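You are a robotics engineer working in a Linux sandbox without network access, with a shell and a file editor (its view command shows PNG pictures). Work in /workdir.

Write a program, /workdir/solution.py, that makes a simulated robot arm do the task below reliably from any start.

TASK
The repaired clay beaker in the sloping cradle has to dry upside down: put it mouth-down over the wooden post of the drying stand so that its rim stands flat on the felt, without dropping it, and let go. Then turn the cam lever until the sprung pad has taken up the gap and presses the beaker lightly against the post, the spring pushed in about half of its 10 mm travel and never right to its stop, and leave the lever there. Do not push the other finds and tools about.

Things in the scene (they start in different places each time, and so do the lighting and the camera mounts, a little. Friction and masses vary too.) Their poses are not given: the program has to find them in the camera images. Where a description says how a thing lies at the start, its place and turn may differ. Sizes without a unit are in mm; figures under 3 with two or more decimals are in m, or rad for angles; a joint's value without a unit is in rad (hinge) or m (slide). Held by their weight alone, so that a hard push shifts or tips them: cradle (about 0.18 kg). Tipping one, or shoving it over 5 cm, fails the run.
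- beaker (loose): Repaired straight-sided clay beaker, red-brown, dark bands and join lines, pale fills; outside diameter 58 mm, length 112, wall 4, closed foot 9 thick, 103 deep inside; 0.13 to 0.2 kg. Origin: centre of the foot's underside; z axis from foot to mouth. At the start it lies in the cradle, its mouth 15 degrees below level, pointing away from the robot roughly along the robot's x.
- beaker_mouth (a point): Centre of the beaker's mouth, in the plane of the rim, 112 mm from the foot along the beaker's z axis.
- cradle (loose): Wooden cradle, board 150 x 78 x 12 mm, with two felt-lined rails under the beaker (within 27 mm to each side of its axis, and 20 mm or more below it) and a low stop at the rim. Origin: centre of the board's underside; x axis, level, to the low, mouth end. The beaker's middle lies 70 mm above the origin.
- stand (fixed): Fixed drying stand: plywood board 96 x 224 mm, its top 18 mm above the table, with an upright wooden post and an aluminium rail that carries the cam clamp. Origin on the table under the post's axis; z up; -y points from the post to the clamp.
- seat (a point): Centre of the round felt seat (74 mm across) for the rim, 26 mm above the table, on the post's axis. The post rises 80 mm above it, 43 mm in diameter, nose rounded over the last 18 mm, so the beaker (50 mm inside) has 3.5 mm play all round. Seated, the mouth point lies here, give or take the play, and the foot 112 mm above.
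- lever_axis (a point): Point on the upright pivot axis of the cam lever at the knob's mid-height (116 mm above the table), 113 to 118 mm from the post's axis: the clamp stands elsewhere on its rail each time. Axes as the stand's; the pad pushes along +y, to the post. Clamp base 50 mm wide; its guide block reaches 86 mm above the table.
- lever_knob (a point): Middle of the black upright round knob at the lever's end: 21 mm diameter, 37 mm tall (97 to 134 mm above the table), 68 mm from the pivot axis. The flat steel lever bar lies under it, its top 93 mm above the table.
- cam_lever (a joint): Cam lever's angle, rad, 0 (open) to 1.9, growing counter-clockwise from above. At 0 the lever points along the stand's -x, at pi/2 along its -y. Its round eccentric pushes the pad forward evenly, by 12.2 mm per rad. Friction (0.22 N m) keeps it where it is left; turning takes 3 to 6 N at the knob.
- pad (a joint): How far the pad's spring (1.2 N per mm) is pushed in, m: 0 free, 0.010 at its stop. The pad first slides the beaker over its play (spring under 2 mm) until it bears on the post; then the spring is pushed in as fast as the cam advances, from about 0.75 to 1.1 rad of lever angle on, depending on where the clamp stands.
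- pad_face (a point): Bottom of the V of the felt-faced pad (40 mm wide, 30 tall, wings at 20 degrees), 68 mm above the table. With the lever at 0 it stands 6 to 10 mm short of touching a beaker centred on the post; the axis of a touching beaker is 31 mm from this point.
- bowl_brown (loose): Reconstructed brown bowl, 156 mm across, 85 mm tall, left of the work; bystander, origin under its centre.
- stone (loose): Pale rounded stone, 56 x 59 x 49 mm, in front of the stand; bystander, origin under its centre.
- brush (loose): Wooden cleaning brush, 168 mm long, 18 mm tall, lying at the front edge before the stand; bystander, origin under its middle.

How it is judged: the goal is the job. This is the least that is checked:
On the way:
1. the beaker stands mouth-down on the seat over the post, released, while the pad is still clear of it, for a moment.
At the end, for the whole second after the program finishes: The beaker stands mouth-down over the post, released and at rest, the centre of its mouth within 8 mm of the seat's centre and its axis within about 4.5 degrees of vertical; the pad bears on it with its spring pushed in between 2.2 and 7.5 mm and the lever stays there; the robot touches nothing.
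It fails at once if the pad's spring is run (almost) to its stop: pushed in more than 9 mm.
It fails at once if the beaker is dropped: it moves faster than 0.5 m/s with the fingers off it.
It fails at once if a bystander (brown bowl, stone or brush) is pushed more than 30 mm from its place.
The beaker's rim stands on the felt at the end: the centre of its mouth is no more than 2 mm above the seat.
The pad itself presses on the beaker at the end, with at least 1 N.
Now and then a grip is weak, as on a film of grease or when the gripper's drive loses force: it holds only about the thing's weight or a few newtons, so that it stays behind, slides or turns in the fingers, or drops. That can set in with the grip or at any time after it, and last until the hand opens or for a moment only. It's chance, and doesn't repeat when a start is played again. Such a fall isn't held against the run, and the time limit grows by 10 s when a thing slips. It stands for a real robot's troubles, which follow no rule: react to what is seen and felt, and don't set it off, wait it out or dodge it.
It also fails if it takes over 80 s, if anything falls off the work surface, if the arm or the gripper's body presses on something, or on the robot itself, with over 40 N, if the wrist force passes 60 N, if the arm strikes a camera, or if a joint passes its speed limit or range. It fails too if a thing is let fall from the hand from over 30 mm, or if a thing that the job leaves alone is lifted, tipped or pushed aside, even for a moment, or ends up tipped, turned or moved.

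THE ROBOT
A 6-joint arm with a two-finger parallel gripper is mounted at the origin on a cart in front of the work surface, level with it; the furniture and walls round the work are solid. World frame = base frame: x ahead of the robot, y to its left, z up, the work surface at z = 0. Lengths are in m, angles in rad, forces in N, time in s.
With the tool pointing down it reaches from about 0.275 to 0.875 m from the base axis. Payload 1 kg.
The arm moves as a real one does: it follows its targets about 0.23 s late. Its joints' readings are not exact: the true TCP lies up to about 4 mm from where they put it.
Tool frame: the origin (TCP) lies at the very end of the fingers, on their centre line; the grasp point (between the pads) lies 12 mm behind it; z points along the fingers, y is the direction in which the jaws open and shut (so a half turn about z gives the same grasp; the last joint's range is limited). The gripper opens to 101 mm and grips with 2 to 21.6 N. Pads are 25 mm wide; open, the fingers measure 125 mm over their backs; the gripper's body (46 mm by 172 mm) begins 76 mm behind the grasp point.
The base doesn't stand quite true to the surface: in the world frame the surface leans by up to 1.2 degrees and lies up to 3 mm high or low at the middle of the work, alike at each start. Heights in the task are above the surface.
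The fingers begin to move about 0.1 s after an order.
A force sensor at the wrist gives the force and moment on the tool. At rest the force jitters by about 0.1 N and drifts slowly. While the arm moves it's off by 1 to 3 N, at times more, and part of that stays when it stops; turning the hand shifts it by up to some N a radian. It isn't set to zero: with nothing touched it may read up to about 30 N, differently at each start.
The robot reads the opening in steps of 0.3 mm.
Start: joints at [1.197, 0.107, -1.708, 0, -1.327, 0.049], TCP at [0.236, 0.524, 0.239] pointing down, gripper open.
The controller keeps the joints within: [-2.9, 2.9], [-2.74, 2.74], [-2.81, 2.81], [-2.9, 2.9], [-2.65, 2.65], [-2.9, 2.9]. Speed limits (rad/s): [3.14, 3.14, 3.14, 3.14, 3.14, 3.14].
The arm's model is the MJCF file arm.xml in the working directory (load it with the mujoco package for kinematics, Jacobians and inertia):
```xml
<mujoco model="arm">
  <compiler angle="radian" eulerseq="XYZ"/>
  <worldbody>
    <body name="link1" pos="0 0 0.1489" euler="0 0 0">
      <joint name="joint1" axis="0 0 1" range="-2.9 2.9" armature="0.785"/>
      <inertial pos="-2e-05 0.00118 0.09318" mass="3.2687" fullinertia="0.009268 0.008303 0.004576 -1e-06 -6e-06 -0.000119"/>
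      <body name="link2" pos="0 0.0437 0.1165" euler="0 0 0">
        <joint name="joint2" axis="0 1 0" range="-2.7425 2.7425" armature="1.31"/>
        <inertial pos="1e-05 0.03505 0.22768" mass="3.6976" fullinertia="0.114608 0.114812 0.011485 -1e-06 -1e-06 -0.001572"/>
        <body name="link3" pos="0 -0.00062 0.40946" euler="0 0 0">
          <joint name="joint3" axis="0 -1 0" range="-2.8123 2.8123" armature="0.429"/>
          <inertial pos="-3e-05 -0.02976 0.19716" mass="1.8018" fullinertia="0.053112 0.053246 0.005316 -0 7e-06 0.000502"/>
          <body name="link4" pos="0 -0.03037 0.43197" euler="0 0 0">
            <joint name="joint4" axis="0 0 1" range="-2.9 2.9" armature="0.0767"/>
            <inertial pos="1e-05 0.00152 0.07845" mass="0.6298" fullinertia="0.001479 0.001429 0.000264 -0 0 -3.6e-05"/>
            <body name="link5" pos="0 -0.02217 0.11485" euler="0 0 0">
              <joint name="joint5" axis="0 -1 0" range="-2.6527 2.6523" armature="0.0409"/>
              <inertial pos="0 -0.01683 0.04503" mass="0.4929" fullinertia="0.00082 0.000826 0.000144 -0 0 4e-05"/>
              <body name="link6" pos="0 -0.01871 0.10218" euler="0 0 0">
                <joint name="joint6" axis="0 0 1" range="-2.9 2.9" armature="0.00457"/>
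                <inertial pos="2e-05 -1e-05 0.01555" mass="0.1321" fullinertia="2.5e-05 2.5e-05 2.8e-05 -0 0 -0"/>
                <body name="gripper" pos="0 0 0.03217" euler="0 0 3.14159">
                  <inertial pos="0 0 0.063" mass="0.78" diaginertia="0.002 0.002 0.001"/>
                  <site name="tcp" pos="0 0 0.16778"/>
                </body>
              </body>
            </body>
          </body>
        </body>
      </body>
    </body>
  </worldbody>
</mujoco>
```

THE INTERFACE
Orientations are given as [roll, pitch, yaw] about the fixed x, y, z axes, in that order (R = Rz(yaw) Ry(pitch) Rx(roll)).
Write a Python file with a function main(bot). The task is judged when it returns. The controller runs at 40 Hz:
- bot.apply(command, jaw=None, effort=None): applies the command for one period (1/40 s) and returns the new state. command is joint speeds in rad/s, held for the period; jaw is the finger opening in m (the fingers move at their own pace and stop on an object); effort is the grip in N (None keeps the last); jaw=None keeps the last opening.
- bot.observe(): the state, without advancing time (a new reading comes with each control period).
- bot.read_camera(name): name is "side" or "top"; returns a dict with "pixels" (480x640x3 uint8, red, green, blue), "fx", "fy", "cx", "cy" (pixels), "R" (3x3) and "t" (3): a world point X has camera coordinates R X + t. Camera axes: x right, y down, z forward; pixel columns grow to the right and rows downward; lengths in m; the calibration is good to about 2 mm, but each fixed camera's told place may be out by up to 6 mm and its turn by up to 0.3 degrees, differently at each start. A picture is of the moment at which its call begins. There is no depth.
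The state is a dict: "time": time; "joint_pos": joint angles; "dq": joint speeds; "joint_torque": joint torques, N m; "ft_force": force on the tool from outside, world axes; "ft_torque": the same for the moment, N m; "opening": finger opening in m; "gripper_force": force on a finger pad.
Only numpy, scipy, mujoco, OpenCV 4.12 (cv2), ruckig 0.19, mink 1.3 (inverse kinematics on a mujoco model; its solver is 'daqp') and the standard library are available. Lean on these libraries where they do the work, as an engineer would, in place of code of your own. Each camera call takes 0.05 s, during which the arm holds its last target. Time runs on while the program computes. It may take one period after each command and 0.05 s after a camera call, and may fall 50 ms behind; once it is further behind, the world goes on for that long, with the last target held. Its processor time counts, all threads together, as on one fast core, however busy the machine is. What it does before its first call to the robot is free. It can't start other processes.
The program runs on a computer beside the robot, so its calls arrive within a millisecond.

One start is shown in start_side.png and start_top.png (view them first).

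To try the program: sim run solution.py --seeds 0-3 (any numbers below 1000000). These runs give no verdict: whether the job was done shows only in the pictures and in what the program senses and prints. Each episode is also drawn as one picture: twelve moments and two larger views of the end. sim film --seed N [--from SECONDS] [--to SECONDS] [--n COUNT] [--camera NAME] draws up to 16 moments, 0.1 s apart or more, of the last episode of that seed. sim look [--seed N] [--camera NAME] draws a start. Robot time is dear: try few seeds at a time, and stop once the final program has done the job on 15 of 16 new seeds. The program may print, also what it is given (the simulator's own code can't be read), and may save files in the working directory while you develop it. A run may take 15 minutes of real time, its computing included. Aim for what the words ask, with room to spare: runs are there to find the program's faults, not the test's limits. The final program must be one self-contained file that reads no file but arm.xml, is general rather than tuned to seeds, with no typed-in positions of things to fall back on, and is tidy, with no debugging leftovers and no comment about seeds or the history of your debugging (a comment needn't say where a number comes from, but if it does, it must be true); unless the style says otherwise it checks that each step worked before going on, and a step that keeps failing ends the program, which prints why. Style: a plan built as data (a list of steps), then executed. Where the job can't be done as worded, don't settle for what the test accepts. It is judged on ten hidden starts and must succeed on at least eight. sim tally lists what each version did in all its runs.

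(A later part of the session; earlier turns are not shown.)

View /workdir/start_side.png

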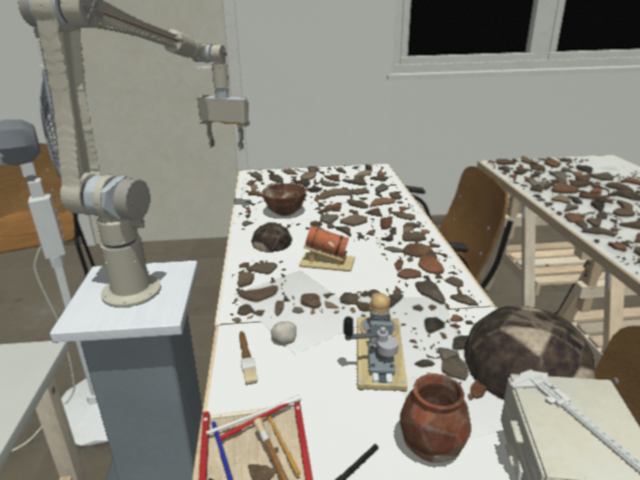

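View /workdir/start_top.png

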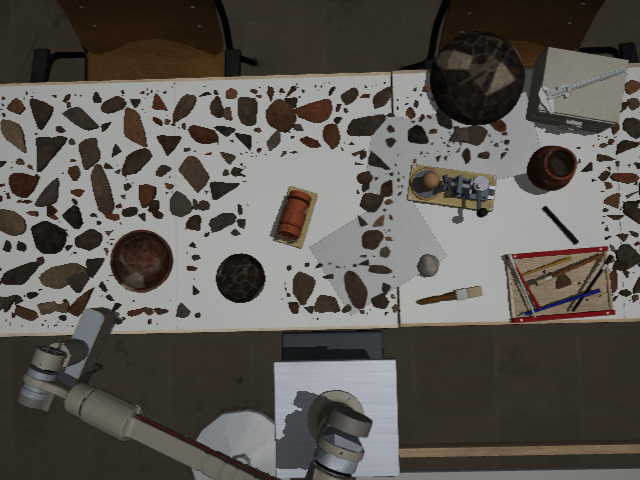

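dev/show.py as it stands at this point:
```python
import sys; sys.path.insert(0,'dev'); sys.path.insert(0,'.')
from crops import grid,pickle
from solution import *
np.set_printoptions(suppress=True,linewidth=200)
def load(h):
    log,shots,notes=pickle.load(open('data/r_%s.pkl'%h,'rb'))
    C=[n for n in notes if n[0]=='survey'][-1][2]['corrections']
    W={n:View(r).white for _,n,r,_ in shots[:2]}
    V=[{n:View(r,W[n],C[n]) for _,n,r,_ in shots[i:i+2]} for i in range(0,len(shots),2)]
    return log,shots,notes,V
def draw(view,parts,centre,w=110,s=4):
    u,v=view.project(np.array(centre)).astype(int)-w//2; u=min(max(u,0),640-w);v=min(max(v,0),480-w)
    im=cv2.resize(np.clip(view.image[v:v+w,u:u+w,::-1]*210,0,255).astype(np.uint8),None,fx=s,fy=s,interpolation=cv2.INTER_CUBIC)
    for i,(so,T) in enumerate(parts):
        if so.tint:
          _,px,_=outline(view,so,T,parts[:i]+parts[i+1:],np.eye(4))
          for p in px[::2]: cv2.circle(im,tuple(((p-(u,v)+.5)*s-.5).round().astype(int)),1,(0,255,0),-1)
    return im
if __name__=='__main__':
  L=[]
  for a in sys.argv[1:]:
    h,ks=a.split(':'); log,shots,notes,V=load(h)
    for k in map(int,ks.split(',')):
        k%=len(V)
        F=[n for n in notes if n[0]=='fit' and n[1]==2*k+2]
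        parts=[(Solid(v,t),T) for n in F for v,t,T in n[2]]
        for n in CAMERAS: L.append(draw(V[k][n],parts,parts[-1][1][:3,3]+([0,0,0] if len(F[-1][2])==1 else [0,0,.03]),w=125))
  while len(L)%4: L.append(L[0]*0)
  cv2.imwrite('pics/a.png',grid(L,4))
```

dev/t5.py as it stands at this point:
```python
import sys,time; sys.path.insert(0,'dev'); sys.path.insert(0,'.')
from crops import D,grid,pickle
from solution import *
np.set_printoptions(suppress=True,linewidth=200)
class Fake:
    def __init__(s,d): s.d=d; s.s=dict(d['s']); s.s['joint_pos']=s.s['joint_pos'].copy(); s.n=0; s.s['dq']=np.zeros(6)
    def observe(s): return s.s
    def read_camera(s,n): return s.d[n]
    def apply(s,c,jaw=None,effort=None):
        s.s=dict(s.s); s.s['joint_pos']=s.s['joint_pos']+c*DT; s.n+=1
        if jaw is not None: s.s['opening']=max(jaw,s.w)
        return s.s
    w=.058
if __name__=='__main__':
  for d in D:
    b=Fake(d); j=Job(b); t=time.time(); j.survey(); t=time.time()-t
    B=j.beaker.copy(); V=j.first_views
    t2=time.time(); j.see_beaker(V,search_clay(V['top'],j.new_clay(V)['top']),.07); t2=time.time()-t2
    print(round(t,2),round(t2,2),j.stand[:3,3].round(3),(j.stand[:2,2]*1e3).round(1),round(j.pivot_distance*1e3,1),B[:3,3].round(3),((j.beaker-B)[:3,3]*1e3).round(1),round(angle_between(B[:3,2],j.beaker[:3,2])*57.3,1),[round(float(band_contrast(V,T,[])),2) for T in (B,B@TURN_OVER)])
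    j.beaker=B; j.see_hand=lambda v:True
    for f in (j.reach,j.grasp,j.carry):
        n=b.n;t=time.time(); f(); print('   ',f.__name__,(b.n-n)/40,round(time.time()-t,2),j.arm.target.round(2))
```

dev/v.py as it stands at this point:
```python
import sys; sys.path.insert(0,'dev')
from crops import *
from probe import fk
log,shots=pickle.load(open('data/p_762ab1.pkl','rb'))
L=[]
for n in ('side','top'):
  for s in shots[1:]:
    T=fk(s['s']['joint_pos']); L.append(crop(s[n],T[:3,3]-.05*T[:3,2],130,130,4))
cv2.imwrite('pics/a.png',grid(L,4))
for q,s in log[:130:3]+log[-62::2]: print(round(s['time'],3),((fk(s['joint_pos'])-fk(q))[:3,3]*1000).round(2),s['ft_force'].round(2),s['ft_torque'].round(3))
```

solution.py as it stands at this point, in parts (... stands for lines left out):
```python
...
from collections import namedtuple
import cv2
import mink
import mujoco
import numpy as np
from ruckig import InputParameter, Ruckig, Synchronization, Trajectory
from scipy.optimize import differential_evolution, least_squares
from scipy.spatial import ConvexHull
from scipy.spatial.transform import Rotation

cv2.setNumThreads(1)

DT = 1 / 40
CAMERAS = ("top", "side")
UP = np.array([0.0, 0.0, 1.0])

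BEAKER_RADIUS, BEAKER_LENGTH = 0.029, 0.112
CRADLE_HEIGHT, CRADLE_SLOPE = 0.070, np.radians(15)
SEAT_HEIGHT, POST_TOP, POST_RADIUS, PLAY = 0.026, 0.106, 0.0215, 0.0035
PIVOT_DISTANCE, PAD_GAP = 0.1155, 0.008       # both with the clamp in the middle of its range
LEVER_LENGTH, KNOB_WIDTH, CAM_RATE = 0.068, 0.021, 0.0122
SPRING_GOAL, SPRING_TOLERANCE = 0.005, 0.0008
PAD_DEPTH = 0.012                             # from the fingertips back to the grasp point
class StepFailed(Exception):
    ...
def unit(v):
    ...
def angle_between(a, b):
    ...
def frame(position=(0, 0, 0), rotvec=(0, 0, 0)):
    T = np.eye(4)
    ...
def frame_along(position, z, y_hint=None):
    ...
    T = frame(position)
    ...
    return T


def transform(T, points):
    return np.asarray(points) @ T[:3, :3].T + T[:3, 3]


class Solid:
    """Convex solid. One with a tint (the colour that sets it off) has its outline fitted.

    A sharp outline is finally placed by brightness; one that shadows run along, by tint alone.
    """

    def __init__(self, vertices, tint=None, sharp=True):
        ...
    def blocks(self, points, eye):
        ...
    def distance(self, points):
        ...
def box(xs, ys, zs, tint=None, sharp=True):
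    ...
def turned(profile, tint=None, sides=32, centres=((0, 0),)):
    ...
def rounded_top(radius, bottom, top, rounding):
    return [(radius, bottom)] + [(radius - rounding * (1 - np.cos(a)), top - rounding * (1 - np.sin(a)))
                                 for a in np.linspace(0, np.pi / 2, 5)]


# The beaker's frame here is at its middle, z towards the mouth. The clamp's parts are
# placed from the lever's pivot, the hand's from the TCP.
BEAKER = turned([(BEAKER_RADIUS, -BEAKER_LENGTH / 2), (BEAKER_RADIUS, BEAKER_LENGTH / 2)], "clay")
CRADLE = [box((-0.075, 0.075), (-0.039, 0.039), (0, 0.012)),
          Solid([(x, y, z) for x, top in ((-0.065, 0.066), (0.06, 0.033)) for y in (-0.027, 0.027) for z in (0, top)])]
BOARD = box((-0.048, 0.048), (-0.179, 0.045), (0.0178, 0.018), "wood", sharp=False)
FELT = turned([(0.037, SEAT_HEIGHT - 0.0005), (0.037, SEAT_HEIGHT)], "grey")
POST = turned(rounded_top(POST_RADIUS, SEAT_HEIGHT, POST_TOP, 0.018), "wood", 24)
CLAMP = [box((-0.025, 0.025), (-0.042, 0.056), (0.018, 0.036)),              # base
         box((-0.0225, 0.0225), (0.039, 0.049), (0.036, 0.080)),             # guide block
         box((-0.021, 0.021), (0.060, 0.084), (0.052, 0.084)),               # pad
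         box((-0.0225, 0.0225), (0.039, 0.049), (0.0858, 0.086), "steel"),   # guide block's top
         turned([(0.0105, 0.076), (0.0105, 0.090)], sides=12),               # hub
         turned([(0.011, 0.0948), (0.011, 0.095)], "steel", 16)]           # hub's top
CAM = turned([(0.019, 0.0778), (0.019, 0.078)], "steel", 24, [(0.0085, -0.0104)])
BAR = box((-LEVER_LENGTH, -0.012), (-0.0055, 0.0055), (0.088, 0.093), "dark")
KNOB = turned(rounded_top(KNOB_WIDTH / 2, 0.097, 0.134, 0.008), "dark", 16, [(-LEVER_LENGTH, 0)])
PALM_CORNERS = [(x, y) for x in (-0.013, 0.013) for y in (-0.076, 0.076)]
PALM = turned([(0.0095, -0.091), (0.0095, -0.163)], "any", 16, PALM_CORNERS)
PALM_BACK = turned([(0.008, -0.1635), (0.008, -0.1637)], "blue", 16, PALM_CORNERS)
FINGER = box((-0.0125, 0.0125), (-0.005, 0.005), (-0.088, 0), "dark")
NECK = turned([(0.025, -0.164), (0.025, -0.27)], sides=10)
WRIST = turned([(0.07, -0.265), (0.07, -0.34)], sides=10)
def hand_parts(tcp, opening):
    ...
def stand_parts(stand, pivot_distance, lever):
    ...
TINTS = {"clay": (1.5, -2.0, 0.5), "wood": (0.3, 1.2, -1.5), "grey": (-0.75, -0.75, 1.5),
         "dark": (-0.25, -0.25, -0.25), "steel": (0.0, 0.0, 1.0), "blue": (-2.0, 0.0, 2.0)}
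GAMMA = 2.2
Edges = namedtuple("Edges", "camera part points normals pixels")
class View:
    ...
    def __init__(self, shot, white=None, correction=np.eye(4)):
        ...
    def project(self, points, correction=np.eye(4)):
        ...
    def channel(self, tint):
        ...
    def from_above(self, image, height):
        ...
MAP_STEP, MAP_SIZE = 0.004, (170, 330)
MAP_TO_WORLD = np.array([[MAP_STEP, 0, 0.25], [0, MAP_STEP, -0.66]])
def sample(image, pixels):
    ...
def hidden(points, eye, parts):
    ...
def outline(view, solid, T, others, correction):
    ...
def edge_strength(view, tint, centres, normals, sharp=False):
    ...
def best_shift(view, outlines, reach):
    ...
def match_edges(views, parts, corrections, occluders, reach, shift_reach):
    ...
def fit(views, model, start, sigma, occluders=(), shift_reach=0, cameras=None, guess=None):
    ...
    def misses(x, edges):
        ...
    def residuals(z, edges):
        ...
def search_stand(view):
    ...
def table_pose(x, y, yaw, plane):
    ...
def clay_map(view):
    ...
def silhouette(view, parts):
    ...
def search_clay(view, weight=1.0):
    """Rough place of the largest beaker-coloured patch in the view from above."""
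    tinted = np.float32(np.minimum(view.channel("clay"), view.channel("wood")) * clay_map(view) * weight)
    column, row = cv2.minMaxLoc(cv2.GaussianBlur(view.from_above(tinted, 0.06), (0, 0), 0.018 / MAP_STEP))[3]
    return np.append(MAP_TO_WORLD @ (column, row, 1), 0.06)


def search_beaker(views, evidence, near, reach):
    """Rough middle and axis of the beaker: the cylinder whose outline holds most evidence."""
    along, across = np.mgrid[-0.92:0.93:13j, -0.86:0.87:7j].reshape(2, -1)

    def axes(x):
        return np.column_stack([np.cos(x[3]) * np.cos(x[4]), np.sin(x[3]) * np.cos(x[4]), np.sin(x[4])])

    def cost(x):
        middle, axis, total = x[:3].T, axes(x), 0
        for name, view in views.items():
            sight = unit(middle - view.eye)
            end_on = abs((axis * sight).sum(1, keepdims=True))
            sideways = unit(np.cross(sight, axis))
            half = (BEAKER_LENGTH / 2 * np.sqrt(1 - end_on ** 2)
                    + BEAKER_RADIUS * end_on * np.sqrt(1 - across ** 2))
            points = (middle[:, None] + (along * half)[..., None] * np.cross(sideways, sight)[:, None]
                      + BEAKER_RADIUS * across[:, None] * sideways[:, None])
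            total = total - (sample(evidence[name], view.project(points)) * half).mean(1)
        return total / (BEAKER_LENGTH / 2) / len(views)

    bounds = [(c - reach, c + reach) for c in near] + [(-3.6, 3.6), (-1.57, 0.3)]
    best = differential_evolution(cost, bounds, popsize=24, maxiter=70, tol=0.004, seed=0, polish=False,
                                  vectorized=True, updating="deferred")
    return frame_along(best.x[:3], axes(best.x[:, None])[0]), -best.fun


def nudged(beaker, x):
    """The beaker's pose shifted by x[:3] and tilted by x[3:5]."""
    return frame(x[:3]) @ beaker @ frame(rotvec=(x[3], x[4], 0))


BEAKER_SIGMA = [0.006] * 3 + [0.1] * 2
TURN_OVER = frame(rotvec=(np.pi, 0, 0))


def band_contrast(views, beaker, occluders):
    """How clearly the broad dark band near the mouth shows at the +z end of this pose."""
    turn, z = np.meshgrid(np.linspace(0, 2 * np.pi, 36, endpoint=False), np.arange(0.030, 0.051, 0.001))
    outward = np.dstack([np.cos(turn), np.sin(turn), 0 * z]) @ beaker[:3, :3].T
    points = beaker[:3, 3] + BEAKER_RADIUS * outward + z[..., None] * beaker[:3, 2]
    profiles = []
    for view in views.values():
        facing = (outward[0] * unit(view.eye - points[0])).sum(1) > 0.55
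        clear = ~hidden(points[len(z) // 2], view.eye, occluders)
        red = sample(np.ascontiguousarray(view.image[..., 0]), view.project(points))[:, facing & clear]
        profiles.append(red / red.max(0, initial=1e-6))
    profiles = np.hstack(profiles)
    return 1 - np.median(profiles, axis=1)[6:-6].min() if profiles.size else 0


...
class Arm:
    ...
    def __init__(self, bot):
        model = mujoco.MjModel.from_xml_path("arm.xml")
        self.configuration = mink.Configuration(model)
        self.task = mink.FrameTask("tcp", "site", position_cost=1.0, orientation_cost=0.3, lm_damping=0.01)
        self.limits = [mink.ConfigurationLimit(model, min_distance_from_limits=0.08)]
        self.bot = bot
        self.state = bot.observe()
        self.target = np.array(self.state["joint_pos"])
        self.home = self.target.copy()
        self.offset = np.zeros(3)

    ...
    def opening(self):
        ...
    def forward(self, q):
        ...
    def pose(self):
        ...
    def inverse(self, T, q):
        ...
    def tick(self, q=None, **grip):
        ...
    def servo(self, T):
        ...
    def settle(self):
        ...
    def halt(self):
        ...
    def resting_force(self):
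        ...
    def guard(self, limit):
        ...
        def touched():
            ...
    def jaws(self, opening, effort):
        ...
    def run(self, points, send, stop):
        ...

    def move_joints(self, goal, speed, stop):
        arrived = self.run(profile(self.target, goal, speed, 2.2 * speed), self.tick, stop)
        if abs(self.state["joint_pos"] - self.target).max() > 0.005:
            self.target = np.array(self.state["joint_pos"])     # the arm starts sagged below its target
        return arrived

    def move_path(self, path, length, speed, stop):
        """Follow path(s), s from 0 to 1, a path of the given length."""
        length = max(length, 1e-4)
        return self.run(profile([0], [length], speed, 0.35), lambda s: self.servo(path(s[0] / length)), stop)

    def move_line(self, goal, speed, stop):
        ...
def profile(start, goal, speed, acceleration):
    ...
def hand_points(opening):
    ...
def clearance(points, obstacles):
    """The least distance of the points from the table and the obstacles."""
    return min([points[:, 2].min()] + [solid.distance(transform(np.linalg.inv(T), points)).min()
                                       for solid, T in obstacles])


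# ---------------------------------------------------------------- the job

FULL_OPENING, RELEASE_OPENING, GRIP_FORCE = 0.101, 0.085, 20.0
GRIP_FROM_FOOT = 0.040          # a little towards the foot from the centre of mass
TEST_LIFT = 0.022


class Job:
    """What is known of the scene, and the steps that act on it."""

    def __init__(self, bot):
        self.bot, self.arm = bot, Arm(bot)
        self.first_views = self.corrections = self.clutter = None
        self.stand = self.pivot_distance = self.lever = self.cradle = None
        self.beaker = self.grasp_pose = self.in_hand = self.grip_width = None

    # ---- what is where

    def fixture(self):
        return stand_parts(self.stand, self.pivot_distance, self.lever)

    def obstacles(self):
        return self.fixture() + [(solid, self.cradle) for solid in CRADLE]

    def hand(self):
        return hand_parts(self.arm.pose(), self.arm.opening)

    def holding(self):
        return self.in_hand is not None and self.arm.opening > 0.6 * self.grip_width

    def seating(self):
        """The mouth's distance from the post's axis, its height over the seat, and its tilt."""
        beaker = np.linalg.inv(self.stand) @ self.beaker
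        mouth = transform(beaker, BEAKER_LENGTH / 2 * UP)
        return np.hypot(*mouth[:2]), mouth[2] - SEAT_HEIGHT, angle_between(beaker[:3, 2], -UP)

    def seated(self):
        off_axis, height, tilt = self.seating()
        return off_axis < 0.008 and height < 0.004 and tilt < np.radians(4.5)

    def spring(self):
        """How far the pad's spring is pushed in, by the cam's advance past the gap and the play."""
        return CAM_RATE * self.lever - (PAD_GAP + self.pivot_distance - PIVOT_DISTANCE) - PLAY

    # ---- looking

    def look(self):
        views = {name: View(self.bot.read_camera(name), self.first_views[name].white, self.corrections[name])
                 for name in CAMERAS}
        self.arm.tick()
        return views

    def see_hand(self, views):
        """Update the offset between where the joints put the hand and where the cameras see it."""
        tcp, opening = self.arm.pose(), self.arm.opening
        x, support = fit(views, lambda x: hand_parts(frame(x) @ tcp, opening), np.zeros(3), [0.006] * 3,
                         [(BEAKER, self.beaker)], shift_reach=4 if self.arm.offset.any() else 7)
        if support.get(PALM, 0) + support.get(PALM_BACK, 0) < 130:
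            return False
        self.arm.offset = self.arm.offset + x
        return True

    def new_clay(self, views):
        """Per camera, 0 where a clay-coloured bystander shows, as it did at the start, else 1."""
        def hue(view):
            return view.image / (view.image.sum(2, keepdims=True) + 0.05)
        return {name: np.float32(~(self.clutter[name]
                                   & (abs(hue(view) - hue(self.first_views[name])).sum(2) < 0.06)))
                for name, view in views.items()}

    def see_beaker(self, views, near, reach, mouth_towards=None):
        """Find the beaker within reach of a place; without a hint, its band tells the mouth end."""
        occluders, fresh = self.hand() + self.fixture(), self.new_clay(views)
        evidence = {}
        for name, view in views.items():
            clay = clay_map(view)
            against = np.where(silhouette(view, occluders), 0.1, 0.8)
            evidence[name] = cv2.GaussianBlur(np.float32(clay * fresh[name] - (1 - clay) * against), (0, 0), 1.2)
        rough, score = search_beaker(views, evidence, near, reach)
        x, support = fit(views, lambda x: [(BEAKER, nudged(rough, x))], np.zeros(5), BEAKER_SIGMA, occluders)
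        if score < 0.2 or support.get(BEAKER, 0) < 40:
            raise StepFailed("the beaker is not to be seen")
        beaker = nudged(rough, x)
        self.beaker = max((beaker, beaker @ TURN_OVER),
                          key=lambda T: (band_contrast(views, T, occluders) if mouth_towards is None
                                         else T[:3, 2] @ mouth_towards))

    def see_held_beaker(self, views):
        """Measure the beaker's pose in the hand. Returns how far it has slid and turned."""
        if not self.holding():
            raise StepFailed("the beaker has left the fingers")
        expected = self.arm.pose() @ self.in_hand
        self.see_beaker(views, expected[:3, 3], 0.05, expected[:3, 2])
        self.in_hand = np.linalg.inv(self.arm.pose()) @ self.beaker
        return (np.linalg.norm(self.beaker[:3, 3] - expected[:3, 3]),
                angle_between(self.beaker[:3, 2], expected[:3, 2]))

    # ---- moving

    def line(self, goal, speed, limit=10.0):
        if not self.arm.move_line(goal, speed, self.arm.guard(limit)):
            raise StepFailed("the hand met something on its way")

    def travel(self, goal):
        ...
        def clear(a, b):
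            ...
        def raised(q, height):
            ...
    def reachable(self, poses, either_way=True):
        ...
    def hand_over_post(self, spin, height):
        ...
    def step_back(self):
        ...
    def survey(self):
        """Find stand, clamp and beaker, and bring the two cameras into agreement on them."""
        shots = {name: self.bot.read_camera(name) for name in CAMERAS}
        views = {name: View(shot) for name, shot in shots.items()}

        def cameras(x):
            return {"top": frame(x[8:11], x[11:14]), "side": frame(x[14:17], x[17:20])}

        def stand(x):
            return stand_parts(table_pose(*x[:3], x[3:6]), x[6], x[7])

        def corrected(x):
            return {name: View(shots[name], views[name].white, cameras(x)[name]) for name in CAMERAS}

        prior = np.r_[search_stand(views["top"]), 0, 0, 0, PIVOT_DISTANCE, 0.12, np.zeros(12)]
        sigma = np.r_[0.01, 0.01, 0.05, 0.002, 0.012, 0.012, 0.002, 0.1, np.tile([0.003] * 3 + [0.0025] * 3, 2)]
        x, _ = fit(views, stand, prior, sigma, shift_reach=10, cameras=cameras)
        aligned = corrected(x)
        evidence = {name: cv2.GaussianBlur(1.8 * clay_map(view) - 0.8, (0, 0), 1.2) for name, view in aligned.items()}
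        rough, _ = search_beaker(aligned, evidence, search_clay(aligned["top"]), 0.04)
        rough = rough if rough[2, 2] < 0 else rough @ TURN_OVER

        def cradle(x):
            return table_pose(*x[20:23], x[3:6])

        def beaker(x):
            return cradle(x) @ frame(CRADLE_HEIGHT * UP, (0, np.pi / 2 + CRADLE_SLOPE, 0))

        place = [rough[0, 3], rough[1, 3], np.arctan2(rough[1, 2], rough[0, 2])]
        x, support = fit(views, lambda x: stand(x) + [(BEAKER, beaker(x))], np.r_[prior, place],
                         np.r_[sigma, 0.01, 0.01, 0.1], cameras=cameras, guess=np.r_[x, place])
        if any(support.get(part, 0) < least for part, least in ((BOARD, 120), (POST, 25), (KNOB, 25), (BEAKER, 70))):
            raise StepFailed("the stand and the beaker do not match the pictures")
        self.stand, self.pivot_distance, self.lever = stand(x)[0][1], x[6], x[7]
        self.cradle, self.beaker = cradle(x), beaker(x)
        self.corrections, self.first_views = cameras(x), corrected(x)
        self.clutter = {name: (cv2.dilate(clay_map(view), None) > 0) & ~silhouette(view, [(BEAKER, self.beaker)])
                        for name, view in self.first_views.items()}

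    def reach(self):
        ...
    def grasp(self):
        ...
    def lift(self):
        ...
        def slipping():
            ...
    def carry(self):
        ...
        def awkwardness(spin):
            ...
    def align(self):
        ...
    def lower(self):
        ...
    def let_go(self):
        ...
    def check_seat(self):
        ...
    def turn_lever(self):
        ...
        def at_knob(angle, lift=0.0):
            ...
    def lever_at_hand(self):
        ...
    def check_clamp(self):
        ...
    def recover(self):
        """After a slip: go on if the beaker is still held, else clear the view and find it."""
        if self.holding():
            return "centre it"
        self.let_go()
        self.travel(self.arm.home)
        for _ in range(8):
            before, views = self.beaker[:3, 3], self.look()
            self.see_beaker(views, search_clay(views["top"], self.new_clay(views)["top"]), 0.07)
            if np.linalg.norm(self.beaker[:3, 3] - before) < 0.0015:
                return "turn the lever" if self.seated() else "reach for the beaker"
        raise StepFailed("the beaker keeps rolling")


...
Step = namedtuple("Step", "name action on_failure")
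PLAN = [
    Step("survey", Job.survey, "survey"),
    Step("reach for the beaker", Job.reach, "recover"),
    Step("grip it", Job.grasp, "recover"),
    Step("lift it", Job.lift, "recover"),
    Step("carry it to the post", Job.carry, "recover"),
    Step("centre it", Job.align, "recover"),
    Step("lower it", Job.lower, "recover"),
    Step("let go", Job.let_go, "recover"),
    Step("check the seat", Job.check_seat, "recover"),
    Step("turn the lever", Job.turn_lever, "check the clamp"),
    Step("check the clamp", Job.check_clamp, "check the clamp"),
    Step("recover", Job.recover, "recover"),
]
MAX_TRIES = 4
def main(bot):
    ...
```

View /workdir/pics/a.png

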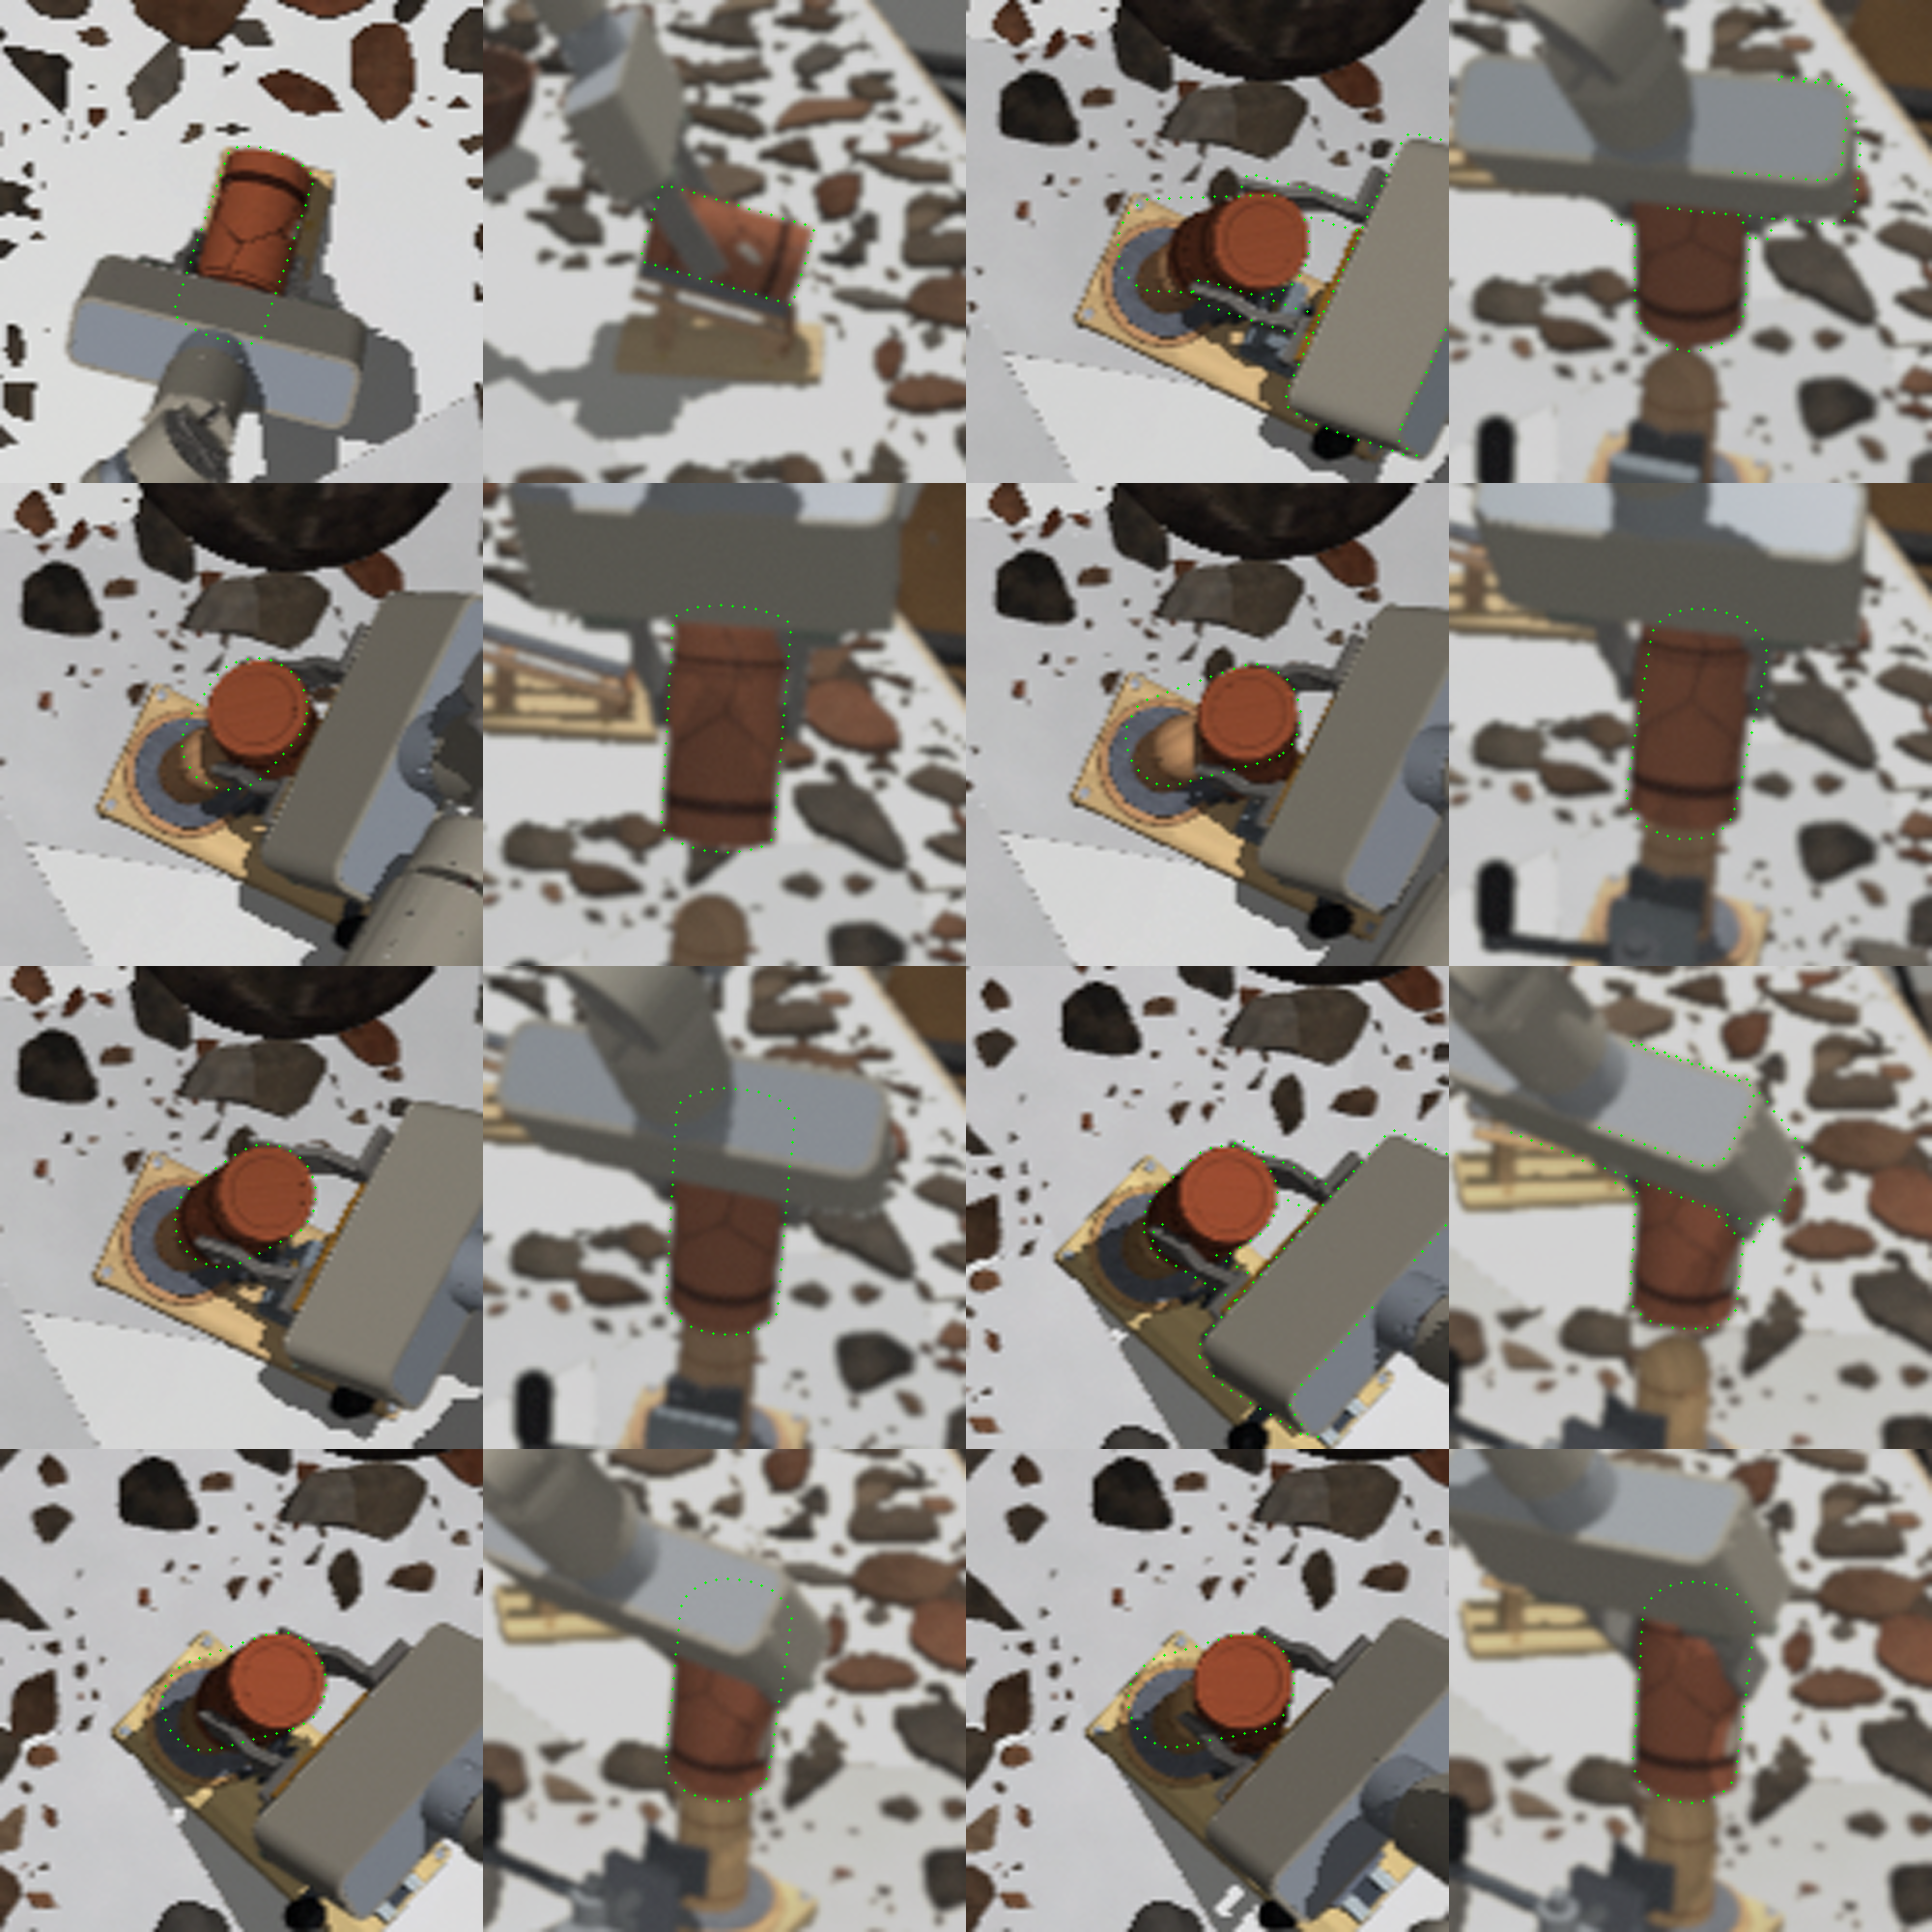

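```bash
cd /workdir; python - <<'E'
s=open('solution.py').read()
def rep(a,b,n=1):
    global s
    assert s.count(a)>=1,a
    s=s.replace(a,b)
def between(a,b,new):
    global s
    i=s.index(a); j=s.index(b,i); s=s[:i]+new+s[j:]
rep('CRADLE = [box','FOOT = turned([(BEAKER_RADIUS, -BEAKER_LENGTH / 2 - 0.0001), (BEAKER_RADIUS, -BEAKER_LENGTH / 2)], "clay")\nCRADLE = [box')
between('def search_beaker','def band_contrast','''def search_beaker(views, evidence, place, bounds):
    """Rough pose of the beaker: the cylinder whose outline holds most evidence, and its score.

    place(x) turns columns of parameters, within bounds, into rows of middles and of axes.
    """
    along, across = np.mgrid[-0.92:0.93:13j, -0.86:0.87:7j].reshape(2, -1)

    def cost(x):
        (middle, axis), total = place(x), 0
        for name, view in views.items():
            sight = unit(middle - view.eye)
            end_on = abs((axis * sight).sum(1, keepdims=True))
            sideways = unit(np.cross(sight, axis))
            half = (BEAKER_LENGTH / 2 * np.sqrt(1 - end_on ** 2)
                    + BEAKER_RADIUS * end_on * np.sqrt(1 - across ** 2))
            points = (middle[:, None] + (along * half)[..., None] * np.cross(sideways, sight)[:, None]
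                      + BEAKER_RADIUS * across[:, None] * sideways[:, None])
            total = total - (sample(evidence[name], view.project(points)) * half).mean(1)
        return total / (BEAKER_LENGTH / 2) / len(views)

    best = differential_evolution(cost, bounds, popsize=24, maxiter=70, tol=0.004, rng=0, polish=False,
                                  vectorized=True, updating="deferred")
    middle, axis = place(best.x[:, None])
    return frame_along(middle[0], axis[0]), -best.fun


def search_free_beaker(views, evidence, near, reach):
    def place(x):
        return x[:3].T, np.column_stack([np.cos(x[3]) * np.cos(x[4]), np.sin(x[3]) * np.cos(x[4]), np.sin(x[4])])
    return search_beaker(views, evidence, place, [(c - reach, c + reach) for c in near] + [(-3.6, 3.6), (-1.57, 0.3)])


def search_held_beaker(views, evidence, tcp, axis):
    """Between flat pads the beaker can only slide in their plane and turn about the jaws' line."""
    def place(x):
        axes = np.column_stack([np.sin(x[0]), 0 * x[0], np.cos(x[0])])
        middles = x[1][:, None] * axes + x[2][:, None] * np.cross((0, 1, 0), axes) - PAD_DEPTH * UP
        return transform(tcp, middles), axes @ tcp[:3, :3].T
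    slant = np.arctan2(axis @ tcp[:3, 0], axis @ tcp[:3, 2])
    rough, _ = search_beaker(views, evidence, place, [(slant - 1.55, slant + 1.55), (-0.06, 0.07), (-0.02, 0.02)])
    return rough


def nudged(beaker, x):
    """The beaker's pose shifted by x[:3] and tilted by x[3:5], in its own axes."""
    return beaker @ frame(x[:3], (x[3], x[4], 0))


''')
rep('class Solid:','TURN_OVER = frame(rotvec=(np.pi, 0, 0))\n\n\nclass Solid:')
between('    def see_beaker(','    # ---- moving','''    def evidence(self, views, near):
        """Per camera, how much each pixel speaks for or against the beaker, which is about at near."""
        fresh, evidence = self.new_clay(views), {}
        for name, view in views.items():
            depth = np.linalg.norm(near - view.eye)
            in_front = [(solid, T) for solid, T in self.hand() + self.fixture()[3:]
                        if np.linalg.norm(transform(T, solid.vertices.mean(0)) - view.eye) < depth]
            clay, against = clay_map(view), np.where(silhouette(view, in_front), 0.1, 1.0)
            evidence[name] = cv2.GaussianBlur(np.float32(clay * fresh[name] - (1 - clay) * against), (0, 0), 1.2)
        return evidence

    def see_beaker(self, views, near, reach, mouth_towards=None):
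        """Find the beaker within reach of a place; without a hint, its band tells the mouth end."""
        occluders = self.hand() + self.fixture()[3:]
        rough, score = search_free_beaker(views, self.evidence(views, near), near, reach)
        x, support = fit(views, lambda x: [(BEAKER, nudged(rough, x))], np.zeros(5), [0.006] * 3 + [0.1] * 2, occluders)
        if score < 0.2 or support.get(BEAKER, 0) < 40:
            raise StepFailed("the beaker is not to be seen")
        beaker = nudged(rough, x)
        self.beaker = max((beaker, beaker @ TURN_OVER),
                          key=lambda T: (band_contrast(views, T, occluders) if mouth_towards is None
                                         else T[:3, 2] @ mouth_towards))

    def see_held_beaker(self, views):
        """Measure the beaker's pose in the hand. Returns how far it has slid and turned."""
        if not self.holding():
            raise StepFailed("the beaker has left the fingers")
        tcp, occluders = self.arm.pose(), self.hand() + self.fixture()[3:]
        expected, jaws = tcp @ self.in_hand, tcp[:3, 1]

        def refine(rough):
            middle, axis = rough[:3, 3], rough[:3, 2]
            base = frame_along(middle - jaws * (jaws @ (middle - tcp[:3, 3])), axis - jaws * (jaws @ axis), jaws)
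            x, support = fit(views, lambda x: [(BEAKER, nudged(base, x)), (FOOT, nudged(base, x))], np.zeros(5),
                             [0.006, 0.002, 0.006, 0.008, 0.1], occluders)
            return nudged(base, x), sum(support.values())

        beaker, support = refine(expected)
        slipped, other_support = refine(search_held_beaker(views, self.evidence(views, expected[:3, 3]),
                                                           tcp, expected[:3, 2]))
        if other_support > 1.1 * support:
            beaker, support = slipped, other_support
        if support < 45:
            raise StepFailed("the beaker is not to be seen in the hand")
        self.beaker, self.in_hand = beaker, np.linalg.inv(tcp) @ beaker
        return np.linalg.norm(beaker[:3, 3] - expected[:3, 3]), angle_between(beaker[:3, 2], expected[:3, 2])

''')
rep('rough, _ = search_beaker(aligned','rough, _ = search_free_beaker(aligned')
rep('''        self.target = np.array(self.state["joint_pos"])
        self.home = self.target.copy()
''','''        self.target = START_JOINTS.copy()       # the controller's target; the arm starts sagged below it
''')
rep('UP = np.array([0.0, 0.0, 1.0])\n','UP = np.array([0.0, 0.0, 1.0])\nSTART_JOINTS = np.array([1.197, 0.107, -1.708, 0, -1.327, 0.049])\n')
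rep('self.arm.home','START_JOINTS')
between('        arrived = self.run(','    def move_path','        return self.run(profile(self.target, goal, speed, 2.2 * speed), self.tick, stop)\n\n')
open('solution.py','w').write(s)
E
python -c "import scipy;print(scipy.__version__)"
cat > dev/t6.py <<'E'
from show import *
from t5 import Fake
import solution,time
L=[]
for h in sys.argv[1:]:
    log,shots,notes,V=load(h)
    b=Fake({'s':shots[0][3],'top':shots[0][2],'side':shots[1][2]}); j=Job(b); j.survey()
    g=[n for n in notes if n[0]=='grip it'][0]; j.arm.offset=g[3]; j.grip_width=.058
    f0=solution.fit; S=[]
    def ff(*a,**k):
        r=f0(*a,**k); S.append(sum(r[1].values())); return r
    solution.fit=ff
    for k in range(2,len(V)):
        if shots[2*k][0] not in ('lift it','centre it','lower it'): continue
        j.arm.state=shots[2*k][3]; j.in_hand=g[2]['in_hand'].copy(); S.clear(); t=time.time()
        if k%2: j.in_hand=j.in_hand@frame((.004,0,.02),(0,.3,0))
        j.see_held_beaker(V[k]); H=j.in_hand
        print(k,(H[:3,3]*1e3).round(1),(np.arcsin(H[:2,2])*57.3).round(1),S,round(time.time()-t,2))
        if k in(2,3,4,17):
          for n in CAMERAS: L.append(draw(V[k][n],[(BEAKER,j.beaker),(FOOT,j.beaker)],j.beaker[:3,3],w=80,s=6))
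    solution.fit=f0
cv2.imwrite('pics/a.png',grid(L,4))
E
export OMP_NUM_THREADS=1; python dev/t6.py 762ab1 ce4346
```

View /workdir/pics/a.png

```text
1.16.1
2 [ 9.5 -1.7  0.3] [45.5 -0. ] [89, 86] 0.11
3 [11.9 -1.4  0. ] [45.1  0.2] [112, 130] 0.12
4 [12.3 -2.2 -0.4] [46.8  0.3] [131, 122] 0.12
5 [11.4 -1.6  0.4] [45.2  0.4] [78, 136] 0.12
6 [12.7 -1.8 -0.3] [47.2  0.1] [124, 121] 0.12
7 [11.7 -1.6  0.1] [45.9  0.2] [60, 120] 0.12
8 [11.7 -1.7 -0.2] [46.2  0.2] [136, 122] 0.12
9 [10.1 -1.4  0.6] [42.8  0.3] [80, 108] 0.12
10 [12.8 -1.9 -0.6] [47.8  0.1] [130, 102] 0.12
11 [10.1 -1.1  1.6] [43.9  0.3] [60, 120] 0.12
12 [12.  -2.  -0.2] [46.5  0.1] [136, 102] 0.12
13 [2.  0.9 5.8] [31.9  0.5] [55, 99] 0.12
14 [12.5 -2.  -0.7] [47.1  0.2] [133, 103] 0.11
15 [ 9.5 -0.9  1.9] [42.7  0.3] [62, 111] 0.12
16 [12.  -1.7 -0.5] [46.2  0.3] [127, 114] 0.12
17 [11.9 -1.7 -0.1] [44.9  0.3] [103, 130] 0.12
18 [12.1 -1.9  0.1] [45.1  0.5] [133, 133] 0.11
19 [12.  -1.8  0.1] [45.1  0.4] [104, 133] 0.12
20 [12.  -1.8  0. ] [45.2  0.4] [141, 141] 0.12
21 [11.9 -1.9 -0.1] [45.4  0.4] [102, 133] 0.12
22 [12.  -1.7  0. ] [45.3  0.4] [136, 133] 0.12
2 [11.3  0.8 -1.6] [44.2 -0. ] [89, 89] 0.11
3 [ 9.9 -0.8 -1. ] [45.4  0.4] [60, 105] 0.13
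4 [11.3 -0.9 -0.2] [45.4  0.4] [118, 118] 0.12
5 [10.9 -0.1 -0.1] [45.3  0.2] [52, 105] 0.12
6 [11.5 -1.5 -1.5] [46.9  0. ] [135, 132] 0.11
7 [11.  -1.2 -1.5] [46.3  0.1] [67, 121] 0.12
8 [10.8 -0.7 -0.1] [44.8  0.5] [112, 112] 0.12
9 [10.8 -0.7  0.1] [45.1  0.4] [73, 109] 0.12
10 [10.4 -0.2  0.4] [45.   0.2] [98, 98] 0.11
11 [10.9 -0.7 -0. ] [44.7  0.3] [60, 93] 0.12
12 [11.3 -0.8  0.2] [45.4  0.3] [94, 92] 0.12
13 [25.1  0.5 16.8] [43.3  0.2] [72, 78] 0.12
14 [10.4 -0.1  0.2] [44.8  0.3] [84, 84] 0.11
15 [10.5 -0.4  0.2] [44.3  0.4] [66, 95] 0.12
16 [10.3 -0.7  0.2] [44.4  0.1] [79, 80] 0.12
17 [ 9.8 -0.4  0.4] [44.5  0.1] [64, 79] 0.13
18 [11.3 -0.9 -0. ] [45.4  0.4] [102, 101] 0.12
19 [11.  -0.8 -0.2] [44.4  0.4] [62, 93] 0.12
20 [10.5 -0.4  0.3] [44.6  0.3] [88, 92] 0.12
21 [10.2 -0.2  0.2] [44.3  0.4] [65, 94] 0.13
```

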